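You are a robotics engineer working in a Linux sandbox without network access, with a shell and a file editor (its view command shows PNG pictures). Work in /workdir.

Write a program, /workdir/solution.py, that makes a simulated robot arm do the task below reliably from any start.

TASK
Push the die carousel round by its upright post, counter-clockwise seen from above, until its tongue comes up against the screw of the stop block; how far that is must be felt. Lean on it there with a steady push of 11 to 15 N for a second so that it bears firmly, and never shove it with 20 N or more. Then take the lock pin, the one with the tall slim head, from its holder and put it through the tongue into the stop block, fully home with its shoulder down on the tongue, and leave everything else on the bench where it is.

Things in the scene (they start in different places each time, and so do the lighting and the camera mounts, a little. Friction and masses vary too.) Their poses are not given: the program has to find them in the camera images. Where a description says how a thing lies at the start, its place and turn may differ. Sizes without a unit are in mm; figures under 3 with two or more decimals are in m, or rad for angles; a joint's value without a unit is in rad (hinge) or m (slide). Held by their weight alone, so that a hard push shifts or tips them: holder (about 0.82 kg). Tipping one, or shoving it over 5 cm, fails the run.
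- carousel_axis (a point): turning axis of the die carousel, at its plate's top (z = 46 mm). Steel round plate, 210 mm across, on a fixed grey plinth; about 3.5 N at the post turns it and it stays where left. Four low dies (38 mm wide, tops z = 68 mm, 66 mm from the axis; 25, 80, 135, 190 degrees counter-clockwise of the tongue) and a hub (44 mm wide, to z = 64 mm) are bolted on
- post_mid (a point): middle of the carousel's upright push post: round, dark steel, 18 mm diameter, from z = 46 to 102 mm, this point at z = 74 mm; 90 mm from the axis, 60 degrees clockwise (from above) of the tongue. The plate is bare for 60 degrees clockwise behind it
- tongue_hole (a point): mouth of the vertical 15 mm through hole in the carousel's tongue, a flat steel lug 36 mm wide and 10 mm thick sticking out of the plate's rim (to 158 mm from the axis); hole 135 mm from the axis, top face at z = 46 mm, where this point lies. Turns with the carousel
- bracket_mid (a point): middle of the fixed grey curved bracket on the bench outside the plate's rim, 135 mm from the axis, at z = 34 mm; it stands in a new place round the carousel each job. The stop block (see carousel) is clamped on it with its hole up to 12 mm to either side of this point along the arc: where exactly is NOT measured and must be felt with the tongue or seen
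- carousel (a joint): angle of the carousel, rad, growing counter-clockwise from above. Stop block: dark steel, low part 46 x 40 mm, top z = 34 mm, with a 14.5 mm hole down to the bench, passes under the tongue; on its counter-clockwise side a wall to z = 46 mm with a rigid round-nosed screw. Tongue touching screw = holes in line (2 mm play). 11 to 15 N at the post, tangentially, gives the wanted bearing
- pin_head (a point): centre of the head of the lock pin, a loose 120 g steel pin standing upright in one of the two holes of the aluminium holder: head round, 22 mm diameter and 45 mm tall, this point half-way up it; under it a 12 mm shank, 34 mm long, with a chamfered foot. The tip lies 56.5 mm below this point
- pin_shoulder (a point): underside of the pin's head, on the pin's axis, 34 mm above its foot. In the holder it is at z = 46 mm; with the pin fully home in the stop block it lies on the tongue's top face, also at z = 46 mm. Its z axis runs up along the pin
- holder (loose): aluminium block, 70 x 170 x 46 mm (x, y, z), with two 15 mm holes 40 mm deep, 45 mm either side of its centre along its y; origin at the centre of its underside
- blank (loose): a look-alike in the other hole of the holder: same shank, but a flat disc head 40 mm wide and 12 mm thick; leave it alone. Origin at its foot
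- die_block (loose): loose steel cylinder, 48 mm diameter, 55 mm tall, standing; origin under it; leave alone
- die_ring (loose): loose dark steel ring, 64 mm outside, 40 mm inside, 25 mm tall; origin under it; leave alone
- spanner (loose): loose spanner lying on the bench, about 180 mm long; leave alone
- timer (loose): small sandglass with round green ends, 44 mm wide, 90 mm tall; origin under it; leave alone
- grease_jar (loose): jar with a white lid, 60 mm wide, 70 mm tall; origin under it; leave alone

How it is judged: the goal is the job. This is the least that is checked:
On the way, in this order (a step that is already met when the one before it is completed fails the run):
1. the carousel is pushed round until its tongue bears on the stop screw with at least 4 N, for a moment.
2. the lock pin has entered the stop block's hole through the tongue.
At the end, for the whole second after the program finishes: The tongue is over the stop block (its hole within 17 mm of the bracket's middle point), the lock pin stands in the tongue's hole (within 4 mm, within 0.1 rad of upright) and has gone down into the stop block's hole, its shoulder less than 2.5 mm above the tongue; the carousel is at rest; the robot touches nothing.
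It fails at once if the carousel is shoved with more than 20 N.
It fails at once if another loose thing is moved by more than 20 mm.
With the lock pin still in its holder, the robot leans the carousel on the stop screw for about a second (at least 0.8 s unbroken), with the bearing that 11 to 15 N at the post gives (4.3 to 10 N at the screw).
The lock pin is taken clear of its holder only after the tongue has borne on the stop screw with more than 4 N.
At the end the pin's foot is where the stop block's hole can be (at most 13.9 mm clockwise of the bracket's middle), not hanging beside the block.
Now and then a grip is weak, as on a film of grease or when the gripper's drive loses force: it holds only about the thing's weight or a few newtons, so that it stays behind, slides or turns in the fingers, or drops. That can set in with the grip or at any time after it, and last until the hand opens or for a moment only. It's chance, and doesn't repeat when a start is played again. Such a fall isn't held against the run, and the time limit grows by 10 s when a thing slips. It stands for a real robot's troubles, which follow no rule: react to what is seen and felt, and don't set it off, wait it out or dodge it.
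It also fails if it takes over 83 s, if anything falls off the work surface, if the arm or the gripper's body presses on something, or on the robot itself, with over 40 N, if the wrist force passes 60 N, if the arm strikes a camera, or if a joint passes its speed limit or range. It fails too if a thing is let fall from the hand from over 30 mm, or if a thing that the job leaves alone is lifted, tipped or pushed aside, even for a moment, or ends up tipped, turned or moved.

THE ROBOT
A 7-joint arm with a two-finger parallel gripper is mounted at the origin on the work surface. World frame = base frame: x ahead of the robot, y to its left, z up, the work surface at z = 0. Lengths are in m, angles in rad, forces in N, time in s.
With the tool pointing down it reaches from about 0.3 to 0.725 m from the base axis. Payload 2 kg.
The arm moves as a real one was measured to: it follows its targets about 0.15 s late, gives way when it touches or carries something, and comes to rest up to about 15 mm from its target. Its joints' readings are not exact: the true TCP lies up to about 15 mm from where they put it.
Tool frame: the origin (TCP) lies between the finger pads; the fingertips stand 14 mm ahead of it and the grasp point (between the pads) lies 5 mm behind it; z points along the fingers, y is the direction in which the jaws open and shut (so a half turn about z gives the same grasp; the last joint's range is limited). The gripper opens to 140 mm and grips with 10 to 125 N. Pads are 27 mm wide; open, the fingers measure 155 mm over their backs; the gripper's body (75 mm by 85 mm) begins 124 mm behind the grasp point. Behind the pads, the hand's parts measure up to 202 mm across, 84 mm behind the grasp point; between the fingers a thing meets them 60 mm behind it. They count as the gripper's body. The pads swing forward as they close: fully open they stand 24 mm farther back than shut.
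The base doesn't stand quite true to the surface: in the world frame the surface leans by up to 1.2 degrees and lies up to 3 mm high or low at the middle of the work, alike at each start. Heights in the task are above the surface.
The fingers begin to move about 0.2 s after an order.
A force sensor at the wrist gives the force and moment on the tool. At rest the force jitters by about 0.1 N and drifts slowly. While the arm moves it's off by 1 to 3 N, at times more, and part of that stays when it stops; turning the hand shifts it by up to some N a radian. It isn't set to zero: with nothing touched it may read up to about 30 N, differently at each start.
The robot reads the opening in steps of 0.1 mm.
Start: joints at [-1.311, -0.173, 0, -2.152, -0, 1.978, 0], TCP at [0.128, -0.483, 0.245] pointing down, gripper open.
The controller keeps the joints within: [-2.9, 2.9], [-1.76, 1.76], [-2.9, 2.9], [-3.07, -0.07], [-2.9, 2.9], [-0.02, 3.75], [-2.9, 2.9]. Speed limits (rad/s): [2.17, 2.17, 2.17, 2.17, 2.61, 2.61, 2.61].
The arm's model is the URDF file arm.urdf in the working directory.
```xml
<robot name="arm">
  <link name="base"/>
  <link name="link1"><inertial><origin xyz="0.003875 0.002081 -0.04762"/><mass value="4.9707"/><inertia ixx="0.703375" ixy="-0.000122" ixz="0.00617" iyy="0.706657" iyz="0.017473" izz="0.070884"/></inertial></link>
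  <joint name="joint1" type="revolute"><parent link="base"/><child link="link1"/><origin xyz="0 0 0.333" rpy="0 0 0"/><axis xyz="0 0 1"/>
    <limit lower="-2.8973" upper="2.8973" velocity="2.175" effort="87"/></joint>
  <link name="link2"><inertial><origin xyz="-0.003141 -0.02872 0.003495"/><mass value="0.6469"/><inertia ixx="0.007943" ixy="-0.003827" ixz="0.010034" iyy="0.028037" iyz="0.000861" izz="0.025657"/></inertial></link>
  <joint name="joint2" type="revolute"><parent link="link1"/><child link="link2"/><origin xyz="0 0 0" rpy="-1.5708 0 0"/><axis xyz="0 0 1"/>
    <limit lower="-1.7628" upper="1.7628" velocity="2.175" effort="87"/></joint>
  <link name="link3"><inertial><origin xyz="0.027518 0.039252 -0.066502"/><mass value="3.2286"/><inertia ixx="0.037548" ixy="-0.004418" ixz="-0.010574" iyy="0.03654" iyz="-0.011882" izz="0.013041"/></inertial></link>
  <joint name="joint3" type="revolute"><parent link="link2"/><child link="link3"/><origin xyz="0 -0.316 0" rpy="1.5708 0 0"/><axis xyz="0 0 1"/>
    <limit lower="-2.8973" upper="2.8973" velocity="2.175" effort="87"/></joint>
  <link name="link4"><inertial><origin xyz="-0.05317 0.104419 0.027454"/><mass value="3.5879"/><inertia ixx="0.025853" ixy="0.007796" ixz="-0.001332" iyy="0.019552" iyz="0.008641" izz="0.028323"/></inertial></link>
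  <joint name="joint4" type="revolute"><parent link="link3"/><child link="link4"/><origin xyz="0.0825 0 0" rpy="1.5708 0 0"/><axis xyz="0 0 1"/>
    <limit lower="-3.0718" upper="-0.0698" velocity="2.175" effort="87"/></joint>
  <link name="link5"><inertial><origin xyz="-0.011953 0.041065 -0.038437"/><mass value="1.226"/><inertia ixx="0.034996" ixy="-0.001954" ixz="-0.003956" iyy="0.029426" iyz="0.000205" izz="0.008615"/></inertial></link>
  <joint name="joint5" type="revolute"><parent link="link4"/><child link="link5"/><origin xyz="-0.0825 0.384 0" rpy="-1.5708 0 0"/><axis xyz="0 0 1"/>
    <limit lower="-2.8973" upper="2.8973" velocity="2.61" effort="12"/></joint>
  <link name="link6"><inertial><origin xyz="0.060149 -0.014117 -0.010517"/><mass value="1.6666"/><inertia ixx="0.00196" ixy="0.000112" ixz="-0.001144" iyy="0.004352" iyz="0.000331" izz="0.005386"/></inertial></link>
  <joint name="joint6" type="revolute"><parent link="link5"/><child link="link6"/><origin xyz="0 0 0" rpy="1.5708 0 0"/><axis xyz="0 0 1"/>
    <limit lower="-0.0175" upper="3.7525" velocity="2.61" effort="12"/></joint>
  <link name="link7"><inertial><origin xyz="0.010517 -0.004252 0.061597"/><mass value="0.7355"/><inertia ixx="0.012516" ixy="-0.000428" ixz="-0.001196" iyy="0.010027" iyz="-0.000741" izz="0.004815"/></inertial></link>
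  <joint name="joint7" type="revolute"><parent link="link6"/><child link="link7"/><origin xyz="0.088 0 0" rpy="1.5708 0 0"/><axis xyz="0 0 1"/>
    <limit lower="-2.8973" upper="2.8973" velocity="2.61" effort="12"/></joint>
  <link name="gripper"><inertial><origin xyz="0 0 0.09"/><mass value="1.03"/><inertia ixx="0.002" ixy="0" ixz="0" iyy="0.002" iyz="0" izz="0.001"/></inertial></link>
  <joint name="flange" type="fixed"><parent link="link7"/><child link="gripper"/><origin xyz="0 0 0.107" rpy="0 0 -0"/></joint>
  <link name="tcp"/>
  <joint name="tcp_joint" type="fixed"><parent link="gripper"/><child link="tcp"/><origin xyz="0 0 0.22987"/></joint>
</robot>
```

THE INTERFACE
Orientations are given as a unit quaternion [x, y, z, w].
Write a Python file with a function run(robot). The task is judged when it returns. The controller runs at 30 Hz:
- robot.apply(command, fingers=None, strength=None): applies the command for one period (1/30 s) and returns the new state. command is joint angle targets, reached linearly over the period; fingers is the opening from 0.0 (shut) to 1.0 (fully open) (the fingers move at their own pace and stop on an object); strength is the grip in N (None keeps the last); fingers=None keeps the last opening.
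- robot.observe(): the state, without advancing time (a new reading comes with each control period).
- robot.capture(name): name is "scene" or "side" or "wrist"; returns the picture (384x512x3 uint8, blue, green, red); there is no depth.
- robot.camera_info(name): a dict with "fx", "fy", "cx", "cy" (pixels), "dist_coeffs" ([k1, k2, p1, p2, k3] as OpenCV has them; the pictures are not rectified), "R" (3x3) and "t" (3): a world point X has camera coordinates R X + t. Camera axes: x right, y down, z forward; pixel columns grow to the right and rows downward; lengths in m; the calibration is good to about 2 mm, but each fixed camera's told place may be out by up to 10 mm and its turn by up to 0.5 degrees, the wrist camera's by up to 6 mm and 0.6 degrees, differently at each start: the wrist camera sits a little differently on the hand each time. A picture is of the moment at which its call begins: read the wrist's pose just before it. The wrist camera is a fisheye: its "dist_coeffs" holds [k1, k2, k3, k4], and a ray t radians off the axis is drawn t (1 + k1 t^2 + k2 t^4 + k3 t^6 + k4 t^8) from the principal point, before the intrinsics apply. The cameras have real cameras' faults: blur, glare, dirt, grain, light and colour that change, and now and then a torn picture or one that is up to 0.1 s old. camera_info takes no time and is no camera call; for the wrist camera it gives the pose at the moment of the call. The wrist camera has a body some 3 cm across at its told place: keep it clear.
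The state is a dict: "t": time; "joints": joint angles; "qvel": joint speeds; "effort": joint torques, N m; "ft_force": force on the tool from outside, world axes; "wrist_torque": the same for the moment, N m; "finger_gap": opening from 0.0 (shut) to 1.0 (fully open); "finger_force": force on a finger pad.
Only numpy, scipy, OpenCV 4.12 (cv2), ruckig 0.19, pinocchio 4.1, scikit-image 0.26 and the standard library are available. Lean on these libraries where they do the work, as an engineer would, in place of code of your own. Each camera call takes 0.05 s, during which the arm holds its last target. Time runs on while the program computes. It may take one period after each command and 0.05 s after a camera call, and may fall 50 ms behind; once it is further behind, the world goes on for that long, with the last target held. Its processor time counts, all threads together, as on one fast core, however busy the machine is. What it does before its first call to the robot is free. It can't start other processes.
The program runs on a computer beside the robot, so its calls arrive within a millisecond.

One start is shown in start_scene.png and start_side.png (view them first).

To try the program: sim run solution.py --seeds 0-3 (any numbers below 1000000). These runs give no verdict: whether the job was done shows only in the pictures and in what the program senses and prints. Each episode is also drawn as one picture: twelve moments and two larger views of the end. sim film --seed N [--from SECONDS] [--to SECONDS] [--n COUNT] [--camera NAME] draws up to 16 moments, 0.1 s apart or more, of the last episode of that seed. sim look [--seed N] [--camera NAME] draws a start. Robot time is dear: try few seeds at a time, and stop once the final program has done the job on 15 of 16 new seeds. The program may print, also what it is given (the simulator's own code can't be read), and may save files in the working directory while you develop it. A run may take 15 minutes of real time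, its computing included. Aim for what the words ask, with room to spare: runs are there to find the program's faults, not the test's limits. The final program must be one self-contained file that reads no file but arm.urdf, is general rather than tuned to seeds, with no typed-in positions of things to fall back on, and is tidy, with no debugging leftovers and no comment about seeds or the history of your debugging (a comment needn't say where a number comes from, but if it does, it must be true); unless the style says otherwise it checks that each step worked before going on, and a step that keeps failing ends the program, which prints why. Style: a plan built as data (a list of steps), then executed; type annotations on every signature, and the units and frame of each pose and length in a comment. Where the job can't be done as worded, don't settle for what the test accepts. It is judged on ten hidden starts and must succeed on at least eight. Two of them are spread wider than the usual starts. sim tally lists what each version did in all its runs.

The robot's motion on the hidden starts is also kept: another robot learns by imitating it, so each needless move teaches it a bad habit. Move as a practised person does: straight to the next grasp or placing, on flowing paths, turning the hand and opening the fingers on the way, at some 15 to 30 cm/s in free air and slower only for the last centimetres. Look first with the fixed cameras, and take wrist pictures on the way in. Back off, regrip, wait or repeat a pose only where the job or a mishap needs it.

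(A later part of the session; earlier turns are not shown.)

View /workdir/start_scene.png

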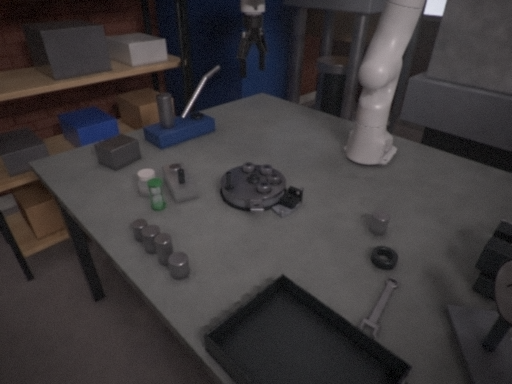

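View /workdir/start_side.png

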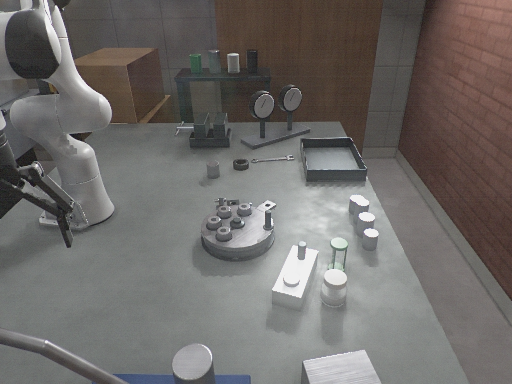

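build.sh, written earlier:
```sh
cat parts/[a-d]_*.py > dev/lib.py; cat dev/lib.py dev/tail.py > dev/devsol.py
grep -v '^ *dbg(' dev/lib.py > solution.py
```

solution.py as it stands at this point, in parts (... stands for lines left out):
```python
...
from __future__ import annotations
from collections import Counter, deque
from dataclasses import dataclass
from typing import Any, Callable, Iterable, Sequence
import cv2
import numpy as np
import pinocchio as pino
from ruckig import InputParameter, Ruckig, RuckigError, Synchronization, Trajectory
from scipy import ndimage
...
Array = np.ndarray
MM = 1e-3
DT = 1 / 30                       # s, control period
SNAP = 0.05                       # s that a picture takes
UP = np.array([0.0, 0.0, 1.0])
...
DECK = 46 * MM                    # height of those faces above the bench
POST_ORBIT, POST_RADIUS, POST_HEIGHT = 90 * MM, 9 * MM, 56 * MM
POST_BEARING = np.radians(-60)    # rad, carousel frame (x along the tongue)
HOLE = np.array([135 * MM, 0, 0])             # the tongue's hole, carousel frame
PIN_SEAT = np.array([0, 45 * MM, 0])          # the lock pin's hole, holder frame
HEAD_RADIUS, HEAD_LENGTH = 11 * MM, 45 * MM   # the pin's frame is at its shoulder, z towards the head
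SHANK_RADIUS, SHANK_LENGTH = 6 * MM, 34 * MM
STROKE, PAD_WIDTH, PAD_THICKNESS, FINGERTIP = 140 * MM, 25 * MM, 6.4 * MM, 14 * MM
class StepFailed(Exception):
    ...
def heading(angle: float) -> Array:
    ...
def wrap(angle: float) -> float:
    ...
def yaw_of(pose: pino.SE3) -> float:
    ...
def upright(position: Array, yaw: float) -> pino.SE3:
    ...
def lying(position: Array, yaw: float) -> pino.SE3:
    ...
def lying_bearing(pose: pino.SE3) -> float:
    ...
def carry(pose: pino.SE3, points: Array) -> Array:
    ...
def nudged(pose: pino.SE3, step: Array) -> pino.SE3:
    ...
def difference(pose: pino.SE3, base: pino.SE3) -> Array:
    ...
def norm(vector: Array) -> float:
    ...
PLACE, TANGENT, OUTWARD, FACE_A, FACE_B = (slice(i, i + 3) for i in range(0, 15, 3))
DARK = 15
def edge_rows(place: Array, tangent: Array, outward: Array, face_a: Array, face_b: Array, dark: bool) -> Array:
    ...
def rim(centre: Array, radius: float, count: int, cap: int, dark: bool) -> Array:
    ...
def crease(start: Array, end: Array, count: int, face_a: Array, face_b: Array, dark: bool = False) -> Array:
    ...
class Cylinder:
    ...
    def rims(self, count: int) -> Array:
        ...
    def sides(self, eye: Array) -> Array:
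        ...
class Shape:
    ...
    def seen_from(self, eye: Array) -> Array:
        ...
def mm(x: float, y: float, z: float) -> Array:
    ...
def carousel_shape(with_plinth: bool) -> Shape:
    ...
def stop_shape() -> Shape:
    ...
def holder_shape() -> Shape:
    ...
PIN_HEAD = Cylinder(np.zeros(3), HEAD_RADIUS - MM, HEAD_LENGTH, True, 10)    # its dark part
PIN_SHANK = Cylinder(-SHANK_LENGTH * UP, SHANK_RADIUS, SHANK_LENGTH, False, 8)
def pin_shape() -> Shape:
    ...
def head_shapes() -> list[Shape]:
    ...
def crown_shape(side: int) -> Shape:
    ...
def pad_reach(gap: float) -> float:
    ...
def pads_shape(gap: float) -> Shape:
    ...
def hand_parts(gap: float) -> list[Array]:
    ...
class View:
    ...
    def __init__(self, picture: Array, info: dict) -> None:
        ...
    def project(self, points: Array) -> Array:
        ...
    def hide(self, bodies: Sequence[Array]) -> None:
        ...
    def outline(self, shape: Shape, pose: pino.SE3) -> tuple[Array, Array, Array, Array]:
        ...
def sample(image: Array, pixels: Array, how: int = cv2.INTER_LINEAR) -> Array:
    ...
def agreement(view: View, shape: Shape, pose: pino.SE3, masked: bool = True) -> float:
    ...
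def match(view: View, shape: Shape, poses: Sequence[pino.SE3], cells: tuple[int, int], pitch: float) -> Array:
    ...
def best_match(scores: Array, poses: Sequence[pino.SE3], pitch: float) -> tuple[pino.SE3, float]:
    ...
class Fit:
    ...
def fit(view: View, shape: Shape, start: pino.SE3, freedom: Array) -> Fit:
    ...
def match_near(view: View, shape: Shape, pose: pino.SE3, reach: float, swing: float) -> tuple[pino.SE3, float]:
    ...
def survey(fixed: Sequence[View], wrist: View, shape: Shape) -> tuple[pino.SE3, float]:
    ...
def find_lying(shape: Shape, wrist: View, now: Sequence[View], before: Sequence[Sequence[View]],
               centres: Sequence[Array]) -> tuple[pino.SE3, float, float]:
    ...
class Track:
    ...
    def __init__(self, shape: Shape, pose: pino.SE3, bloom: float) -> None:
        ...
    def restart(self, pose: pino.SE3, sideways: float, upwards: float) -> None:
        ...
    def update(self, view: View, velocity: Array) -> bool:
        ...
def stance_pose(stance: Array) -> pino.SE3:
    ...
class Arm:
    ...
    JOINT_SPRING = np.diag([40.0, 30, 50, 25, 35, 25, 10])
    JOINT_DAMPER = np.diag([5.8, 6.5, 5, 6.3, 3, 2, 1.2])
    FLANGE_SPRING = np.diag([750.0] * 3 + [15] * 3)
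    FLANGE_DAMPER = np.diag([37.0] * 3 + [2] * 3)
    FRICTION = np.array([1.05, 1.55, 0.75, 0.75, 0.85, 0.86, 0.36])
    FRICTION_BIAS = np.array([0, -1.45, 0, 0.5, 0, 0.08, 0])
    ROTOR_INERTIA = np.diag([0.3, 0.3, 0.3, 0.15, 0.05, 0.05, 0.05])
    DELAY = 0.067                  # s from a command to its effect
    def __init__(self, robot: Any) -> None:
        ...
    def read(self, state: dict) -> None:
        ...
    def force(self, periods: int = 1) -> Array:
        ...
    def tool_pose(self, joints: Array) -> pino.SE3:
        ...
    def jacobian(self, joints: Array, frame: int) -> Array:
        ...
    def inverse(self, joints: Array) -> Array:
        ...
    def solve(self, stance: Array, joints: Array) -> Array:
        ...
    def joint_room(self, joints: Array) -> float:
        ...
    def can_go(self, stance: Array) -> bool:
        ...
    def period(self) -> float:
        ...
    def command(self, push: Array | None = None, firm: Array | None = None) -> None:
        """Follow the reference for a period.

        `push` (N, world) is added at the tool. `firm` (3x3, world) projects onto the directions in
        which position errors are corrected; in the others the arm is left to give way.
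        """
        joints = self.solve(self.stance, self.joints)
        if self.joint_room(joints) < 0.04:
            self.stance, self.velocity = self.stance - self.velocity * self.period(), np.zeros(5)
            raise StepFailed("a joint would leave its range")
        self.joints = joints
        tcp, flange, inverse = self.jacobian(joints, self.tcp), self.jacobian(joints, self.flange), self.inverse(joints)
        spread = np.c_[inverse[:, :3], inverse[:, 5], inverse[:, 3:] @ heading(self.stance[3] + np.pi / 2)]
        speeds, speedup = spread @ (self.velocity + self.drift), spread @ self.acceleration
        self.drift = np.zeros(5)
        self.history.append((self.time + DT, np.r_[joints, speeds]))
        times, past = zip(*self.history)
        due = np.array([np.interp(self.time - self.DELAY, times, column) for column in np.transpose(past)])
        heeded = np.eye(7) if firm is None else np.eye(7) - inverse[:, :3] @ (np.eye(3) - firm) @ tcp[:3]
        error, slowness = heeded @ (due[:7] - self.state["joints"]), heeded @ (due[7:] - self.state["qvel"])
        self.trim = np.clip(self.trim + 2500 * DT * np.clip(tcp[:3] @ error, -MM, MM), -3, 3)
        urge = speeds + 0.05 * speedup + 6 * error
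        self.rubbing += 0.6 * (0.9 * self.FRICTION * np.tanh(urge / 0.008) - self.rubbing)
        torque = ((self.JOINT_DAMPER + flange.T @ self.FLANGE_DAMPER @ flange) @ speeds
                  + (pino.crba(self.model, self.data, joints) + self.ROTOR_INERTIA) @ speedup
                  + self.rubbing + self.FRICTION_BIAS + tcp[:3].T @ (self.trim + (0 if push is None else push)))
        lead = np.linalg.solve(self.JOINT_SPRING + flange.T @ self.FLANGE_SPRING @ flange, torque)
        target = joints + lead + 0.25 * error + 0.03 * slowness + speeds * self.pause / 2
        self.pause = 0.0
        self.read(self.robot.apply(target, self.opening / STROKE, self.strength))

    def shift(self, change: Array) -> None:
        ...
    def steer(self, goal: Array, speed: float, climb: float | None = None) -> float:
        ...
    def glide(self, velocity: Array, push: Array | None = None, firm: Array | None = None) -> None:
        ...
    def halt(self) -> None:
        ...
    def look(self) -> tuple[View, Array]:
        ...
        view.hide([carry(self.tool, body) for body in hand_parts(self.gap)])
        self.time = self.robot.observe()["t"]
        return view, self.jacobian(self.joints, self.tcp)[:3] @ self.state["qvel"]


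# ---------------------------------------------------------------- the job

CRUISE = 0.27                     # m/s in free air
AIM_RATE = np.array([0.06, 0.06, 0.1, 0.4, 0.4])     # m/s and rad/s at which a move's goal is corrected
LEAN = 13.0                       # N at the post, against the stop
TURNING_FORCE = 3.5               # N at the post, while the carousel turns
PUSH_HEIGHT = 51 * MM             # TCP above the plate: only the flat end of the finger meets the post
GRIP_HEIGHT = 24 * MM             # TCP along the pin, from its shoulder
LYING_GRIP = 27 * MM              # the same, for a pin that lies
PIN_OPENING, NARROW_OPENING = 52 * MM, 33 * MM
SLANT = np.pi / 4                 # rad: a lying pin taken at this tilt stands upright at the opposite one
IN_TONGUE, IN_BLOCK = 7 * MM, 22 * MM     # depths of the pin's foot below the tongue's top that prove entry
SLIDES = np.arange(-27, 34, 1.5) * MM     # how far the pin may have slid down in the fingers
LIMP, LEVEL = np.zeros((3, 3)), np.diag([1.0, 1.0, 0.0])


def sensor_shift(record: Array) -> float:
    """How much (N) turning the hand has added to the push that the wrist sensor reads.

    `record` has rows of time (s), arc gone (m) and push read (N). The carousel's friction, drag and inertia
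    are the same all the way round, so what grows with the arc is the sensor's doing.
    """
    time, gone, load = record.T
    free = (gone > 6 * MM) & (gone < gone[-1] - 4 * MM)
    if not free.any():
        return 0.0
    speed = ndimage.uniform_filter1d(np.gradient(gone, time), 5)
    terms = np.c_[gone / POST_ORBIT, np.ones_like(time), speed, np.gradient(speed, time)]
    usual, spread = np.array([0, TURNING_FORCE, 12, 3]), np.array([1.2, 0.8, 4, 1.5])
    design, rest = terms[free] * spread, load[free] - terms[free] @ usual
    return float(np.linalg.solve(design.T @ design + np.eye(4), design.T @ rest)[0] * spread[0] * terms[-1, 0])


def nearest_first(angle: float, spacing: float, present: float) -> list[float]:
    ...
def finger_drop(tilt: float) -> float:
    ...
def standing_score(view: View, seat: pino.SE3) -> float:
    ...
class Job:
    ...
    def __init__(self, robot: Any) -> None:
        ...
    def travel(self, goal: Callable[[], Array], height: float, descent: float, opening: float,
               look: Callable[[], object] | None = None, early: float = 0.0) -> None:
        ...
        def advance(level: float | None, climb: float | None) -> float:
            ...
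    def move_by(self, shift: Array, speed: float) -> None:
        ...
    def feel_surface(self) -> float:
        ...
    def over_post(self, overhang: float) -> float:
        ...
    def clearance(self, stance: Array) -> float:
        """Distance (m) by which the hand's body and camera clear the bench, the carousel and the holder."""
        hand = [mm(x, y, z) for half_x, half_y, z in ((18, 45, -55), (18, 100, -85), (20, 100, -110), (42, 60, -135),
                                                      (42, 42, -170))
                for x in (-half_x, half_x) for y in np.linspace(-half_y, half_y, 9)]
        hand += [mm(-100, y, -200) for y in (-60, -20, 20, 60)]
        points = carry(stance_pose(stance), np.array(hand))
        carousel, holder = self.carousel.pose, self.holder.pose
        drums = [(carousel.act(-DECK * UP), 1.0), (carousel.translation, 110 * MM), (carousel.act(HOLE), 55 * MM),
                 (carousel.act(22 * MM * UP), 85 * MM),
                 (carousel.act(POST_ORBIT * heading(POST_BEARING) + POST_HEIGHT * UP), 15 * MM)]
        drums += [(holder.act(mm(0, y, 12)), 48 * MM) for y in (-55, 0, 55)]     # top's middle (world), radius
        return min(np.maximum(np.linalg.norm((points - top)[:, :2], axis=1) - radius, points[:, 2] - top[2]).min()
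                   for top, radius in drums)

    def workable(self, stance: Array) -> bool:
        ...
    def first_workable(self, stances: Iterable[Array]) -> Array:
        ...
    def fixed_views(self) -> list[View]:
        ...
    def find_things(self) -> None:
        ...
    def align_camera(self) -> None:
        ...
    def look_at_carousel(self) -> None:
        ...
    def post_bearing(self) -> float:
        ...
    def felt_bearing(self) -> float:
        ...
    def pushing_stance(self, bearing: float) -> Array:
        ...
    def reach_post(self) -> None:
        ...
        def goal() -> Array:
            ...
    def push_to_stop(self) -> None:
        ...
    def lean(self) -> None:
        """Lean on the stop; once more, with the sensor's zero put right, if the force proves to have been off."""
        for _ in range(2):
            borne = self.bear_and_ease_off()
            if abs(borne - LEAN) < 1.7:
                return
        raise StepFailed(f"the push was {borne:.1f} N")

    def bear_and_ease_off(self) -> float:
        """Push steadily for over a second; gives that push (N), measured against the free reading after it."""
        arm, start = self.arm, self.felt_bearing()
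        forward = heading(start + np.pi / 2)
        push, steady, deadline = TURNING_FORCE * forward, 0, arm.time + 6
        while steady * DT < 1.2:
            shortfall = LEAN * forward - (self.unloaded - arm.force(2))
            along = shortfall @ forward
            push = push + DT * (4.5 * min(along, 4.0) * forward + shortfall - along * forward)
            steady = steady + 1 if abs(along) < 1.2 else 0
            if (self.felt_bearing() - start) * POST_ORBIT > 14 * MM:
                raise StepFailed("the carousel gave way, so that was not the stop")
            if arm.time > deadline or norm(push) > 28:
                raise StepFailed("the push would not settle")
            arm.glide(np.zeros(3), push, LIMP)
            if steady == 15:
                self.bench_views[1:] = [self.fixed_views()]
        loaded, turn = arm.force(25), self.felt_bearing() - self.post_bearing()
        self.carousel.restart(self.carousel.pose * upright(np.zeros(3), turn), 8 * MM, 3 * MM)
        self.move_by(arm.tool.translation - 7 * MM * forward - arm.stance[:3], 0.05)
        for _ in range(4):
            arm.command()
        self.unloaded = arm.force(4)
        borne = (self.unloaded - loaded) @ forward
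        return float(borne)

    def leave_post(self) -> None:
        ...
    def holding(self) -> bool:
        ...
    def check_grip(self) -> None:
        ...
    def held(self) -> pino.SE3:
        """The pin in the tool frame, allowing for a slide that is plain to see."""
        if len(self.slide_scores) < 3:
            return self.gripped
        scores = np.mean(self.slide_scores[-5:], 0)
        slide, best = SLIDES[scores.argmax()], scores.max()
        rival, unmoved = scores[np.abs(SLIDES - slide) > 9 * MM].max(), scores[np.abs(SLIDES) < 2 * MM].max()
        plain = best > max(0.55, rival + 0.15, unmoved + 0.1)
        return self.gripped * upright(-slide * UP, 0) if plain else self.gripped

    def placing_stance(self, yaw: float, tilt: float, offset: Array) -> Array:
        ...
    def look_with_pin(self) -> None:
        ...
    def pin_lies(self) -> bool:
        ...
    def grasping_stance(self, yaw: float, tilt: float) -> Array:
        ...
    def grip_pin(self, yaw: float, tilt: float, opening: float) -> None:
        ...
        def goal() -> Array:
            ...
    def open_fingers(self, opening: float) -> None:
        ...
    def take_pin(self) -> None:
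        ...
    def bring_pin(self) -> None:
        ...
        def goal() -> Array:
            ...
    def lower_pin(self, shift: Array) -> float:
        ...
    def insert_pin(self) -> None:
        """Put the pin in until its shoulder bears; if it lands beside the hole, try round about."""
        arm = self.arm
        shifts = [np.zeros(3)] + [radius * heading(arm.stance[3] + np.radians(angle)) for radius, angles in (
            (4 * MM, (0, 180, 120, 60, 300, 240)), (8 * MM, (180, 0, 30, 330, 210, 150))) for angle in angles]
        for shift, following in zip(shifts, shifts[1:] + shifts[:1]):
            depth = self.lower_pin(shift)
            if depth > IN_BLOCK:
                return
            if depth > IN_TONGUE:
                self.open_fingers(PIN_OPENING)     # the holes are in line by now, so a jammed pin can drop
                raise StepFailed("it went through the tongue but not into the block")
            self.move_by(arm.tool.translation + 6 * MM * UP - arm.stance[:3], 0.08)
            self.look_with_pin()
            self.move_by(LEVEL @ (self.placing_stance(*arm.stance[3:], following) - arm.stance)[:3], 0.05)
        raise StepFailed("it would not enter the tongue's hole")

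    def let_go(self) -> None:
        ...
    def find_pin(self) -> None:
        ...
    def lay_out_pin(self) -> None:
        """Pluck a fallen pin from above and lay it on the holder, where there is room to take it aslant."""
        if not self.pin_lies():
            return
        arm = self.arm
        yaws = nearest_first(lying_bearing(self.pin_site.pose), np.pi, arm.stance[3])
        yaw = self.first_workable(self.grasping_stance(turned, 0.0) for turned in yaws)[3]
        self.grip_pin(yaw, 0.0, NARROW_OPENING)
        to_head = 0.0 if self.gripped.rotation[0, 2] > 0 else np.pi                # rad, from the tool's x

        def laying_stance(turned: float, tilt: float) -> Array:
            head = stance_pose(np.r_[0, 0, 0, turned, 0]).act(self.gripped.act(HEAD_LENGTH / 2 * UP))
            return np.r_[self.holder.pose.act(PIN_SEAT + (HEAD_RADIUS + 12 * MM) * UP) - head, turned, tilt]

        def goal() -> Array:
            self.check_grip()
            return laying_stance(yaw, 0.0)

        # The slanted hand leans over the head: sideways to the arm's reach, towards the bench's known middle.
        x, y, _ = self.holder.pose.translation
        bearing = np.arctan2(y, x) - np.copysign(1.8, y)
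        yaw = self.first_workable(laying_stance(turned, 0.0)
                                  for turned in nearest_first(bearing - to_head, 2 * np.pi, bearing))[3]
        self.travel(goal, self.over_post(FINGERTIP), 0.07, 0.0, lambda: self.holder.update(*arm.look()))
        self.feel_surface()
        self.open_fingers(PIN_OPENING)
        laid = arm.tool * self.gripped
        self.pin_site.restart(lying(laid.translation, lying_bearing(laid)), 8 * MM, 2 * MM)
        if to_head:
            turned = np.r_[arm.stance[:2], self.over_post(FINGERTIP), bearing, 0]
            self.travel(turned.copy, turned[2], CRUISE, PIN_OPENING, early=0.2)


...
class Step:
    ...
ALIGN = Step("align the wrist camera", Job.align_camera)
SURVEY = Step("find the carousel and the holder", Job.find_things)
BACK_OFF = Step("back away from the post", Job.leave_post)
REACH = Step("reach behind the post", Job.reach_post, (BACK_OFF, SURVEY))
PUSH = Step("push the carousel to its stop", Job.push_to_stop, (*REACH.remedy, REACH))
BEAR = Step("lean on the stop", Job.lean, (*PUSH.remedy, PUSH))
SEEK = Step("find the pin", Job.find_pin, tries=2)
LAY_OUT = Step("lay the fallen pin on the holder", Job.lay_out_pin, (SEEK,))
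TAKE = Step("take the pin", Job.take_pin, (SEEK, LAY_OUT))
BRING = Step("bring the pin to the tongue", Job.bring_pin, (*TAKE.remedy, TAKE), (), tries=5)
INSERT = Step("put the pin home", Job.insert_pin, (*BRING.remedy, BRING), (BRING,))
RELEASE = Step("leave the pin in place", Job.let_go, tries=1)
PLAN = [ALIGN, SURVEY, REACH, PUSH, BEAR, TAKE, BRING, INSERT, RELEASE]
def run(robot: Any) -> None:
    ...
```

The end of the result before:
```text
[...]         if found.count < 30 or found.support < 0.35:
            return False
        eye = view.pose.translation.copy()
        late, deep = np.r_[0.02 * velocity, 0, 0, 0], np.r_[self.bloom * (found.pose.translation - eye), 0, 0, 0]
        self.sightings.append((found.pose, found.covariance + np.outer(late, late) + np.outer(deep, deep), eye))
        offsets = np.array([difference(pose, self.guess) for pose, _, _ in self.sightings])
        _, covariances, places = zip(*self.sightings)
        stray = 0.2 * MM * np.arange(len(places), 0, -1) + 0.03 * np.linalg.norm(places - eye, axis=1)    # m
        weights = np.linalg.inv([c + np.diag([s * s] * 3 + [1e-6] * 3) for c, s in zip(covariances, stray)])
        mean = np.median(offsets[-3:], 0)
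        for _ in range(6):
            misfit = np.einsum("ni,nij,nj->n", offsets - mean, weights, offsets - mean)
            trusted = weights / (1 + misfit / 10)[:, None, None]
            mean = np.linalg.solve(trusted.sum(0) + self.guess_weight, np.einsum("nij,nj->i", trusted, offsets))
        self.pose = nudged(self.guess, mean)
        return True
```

```bash
cd /workdir && python3 - <<'E'
def sub(f,*pairs):
    s=open(f).read()
    for a,b in pairs:
        assert s.count(a)==1,(a,s.count(a))
        s=s.replace(a,b)
    open(f,'w').write(s)
sub('parts/d_job.py',
('''CRUISE = 0.27                     # m/s in free air''','''# Lengths in m.
CRUISE = 0.27                     # m/s in free air'''),
('''PIN_OPENING, NARROW_OPENING = 52 * MM, 33 * MM\n''','''PIN_OPENING, NARROW_OPENING = 52 * MM, 33 * MM     # between the pads\n'''),
('''LIMP, LEVEL = np.zeros((3, 3)), np.diag([1.0, 1.0, 0.0])''','''LIMP, LEVEL = np.zeros((3, 3)), np.diag([1.0, 1.0, 0.0])     # projections, world: onto nothing, onto x and y'''),
('''    usual, spread = np.array([0, TURNING''','''    # Ridge regression: each term's likely factor, and by how much that may differ (N/rad, N, N s/m, kg).
    usual, spread = np.array([0, TURNING'''),
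('''        hand += [mm(-100, y, -200) for y in (-60, -20, 20, 60)]''','''        hand += [mm(-100, y, -200) for y in (-60, -20, 20, 60)]                  # m, tool frame'''),
('''# top's middle (world), radius''','''# m: top's middle (world), radius'''),
('''        borne = (self.unloaded - loaded) @ forward
        dbg("lean", borne, self.unloaded - loaded, push)
        return float(borne)''','''        dbg("lean", (self.unloaded - loaded) @ forward, self.unloaded - loaded, push)
        return float((self.unloaded - loaded) @ forward)'''),
('''            if abs(borne - LEAN) < 1.7:
''','''            if abs(borne - LEAN) < 1.7:
                print(f"{self.arm.time:.1f} s: leaned on the stop with {borne:.1f} N.")
'''),
('''            if depth > IN_BLOCK:
                return
''','''            if depth > IN_BLOCK:
                print(f"{arm.time:.1f} s: the pin came to bear {depth / MM:.0f} mm down.")
                return
'''),
("towards the bench's known middle.","towards the bench's middle."),
('''        def laying_stance(turned: float, tilt: float) -> Array:
''','''        def laying_stance(turned: float) -> Array:
'''),
("* UP) - head, turned, tilt]","* UP) - head, turned, 0]"),
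("return laying_stance(yaw, 0.0)","return laying_stance(yaw)"),
('''self.first_workable(laying_stance(turned, 0.0)
                                  for turned in nearest_first(bearing - to_head, 2 * np.pi, bearing))[3]''','''self.first_workable(map(laying_stance, nearest_first(bearing - to_head, 2 * np.pi, bearing)))[3]'''),
("plain = best > max(0.55, rival + 0.15, unmoved + 0.1)","plain = best > max(0.55, rival + 0.15, unmoved + 0.1)"),
)
sub('parts/c_arm.py',
('''        self.history.append((self.time + DT, np.r_[joints, speeds]))
''','''        # The errors are taken against where the reference was one delay ago.
        self.history.append((self.time + DT, np.r_[joints, speeds]))
'''),
('''        urge = speeds + 0.05''','''        # The target leads the reference by the stretch of the springs that gives the torque needed.
        urge = speeds + 0.05'''),
)
E
sh dev/build.sh; awk 'length>120' solution.py; grep -niE "dbg|seed|debug" solution.py; python3 -m pyflakes solution.py 2>&1 | head; wc -l solution.py; cat dev/tail.py; cat dev/inject.py; cat dev/modes.json; cat dev/held.py
```

```text
1267 solution.py


# ---- development recorder
import pickle, traceback, time as _time
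np.set_printoptions(precision=3, suppress=True, linewidth=200)
REC = {'log': [], 'pics': [], 'msg': []}
G = {}
def dbg(*a):
    t = G['job'].arm.time
    REC['msg'].append((t, a))
    if a[0] not in ('ins', 'STEP', 'v'):
        print('%.2f' % t, *[('%.3f' % x if isinstance(x, float) else x) for x in a])
class Rec:
    def __init__(s, r): s.r = r
    def observe(s): return s.r.observe()
    def camera_info(s, n): return s.r.camera_info(n)
    def capture(s, n):
        st, ci = s.r.observe(), s.r.camera_info(n); im = s.r.capture(n); REC['pics'].append((n, st, ci, im)); return im
    def apply(s, q, f=None, g=None):
        if 'hook' in G: f, g = G['hook'](G['job'], f, g)
        st = s.r.apply(q, f, g); a = G['job'].arm
        REC['log'].append((a.stance.copy(), np.array(q), st, a.trim.copy(), f)); return st
_run, _init, _upd = run, Job.__init__, Track.update
def _i(self, r): _init(self, r); G['job'] = self
def _u(self, view, vel):
    ok = _upd(self, view, vel)
    REC.setdefault('track', []).append((len(REC['pics']) - 1, [k for k, v in G['job'].shapes.items() if v is self.shape][0], ok, view.pose.homogeneous, self.sightings[-1][0].homogeneous if ok else None, self.pose.homogeneous, vel))
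    return ok
Job.__init__, Track.update = _i, _u
def run(robot):
    try: _run(Rec(robot))
    except Exception: print(traceback.format_exc())
    REC['mount'] = G['job'].arm.mount.homogeneous
    for n in ('side', 'scene', 'wrist'): Rec(robot).capture(n)
    f = f'data/tmp_{abs(hash(tuple(robot.camera_info("scene")["t"])))}.pkl'
    REC['pics'] = [(n, st, ci, np.rint(im.mean(2)).astype(np.uint8)) for n, st, ci, im in REC['pics']]
    pickle.dump(REC, open(f, 'wb')); print('FILE', f)
# test-only faults; the mode is chosen per run
import json
MODES=json.load(open('dev/modes.json'))
_bring=Job.bring_pin
def pick(job):
    if 'mode' not in G:
        G['rng']=np.random.default_rng(abs(hash(tuple(job.robot.camera_info("scene")["t"]))));G['mode']=MODES[G['rng'].integers(len(MODES))]
        G['dt']={'drop':G['rng'].uniform(.6,2.2),'stay':0}.get(G['mode'],1e9);print('MODE',G['mode'],G['dt'])
def hook(job,f,g):
    pick(job)
    if hasattr(job,'gripped'):
        if 't0' not in G:
            G['t0']=job.arm.time
            if G['mode']=='off':
                e=G['rng'].uniform(2.5,5.5)*MM*heading(G['rng'].uniform(0,6.28));print('off',e/MM)
                _act=Job.placing_stance; HOLE[:]+=e
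        if G['mode']=='back' and REC['msg'][-1][1][0]=='ins' and REC['msg'][-1][1][1][2]>3.5 and 'x' not in G:
            G['x']=1;a=job.arm;on=job.carousel.pose.rotation[:,1]
            for i in range(24): a.glide(-.016*on,firm=LIMP)
            for i in range(10): a.glide(.012*on,firm=LIMP)
            print('pushed back',(job.carousel.pose.act(HOLE)-a.tool.translation)@on/MM)
        if G['mode']=='late' and 'x' not in G and REC['msg'][-1][1][0]=='ins': G['dt']=min(G['dt'],job.arm.time-G['t0']-.01)
        if G['t0']+G['dt']<job.arm.time<G['t0']+G['dt']+.35: return .17,g
    return f,g
G['hook']=hook

_gp=Job.grip_pin
def gp(job,*a):
    _gp(job,*a)
    if G['mode'].startswith('slide') and 'x' not in G:
        G['x']=1;job.open_fingers(.035);job.move_by(.018*UP,.1);job.arm.opening=0
        for i in range(15): job.arm.command()
        if G['mode']=='slideblind': Job.held=lambda self:self.gripped
Job.grip_pin=gp
["back"]
import sys,pickle;sys.path.insert(0,'dev')
from lib import *;from probe1 import fk;from draw import *
np.set_printoptions(precision=1,suppress=True,linewidth=250,formatter={'float':lambda x:'%5.1f'%x})
ts=[]
for sd in sys.argv[1:]:
    d=pickle.load(open(f'data/r_{sd}.pkl','rb'));mt=pino.SE3(d['mount'])
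    P=[p for p in d['pics'] if p[0]=='wrist' and 10<p[1]['finger_gap']*140<24 and p[1]['finger_force']>1]
    for n,st,ci,im in [P[0],P[len(P)//2],P[-2],P[-1],d['pics'][-1]]:
        v=View(im,ci);T=fk(st['joints']);v.pose=T*mt*T.inverse()*v.pose;ts.append(tile(v,[],T.translation,24,270,'%s %.1f'%(sd,st['t'])))
    hole=pino.SE3([t for t in d['track'] if t[1]=='carousel'][-1][5]).act(HOLE)
    for n,st,ci,im in d['pics'][-3:-1]: ts.append(tile(View(im,ci),[],hole,28,270))
    print(sd,'ff',' '.join('%d'%l[2]['finger_force'] for l in d['log'][::3] if 10<l[2]['finger_gap']*140<24))
    I=np.array([np.r_[a[1],a[2]] for t,a in d['msg'] if a[0]=='ins']);print(I[::2].T)
sheet(ts,7,'pics/w.png')
```

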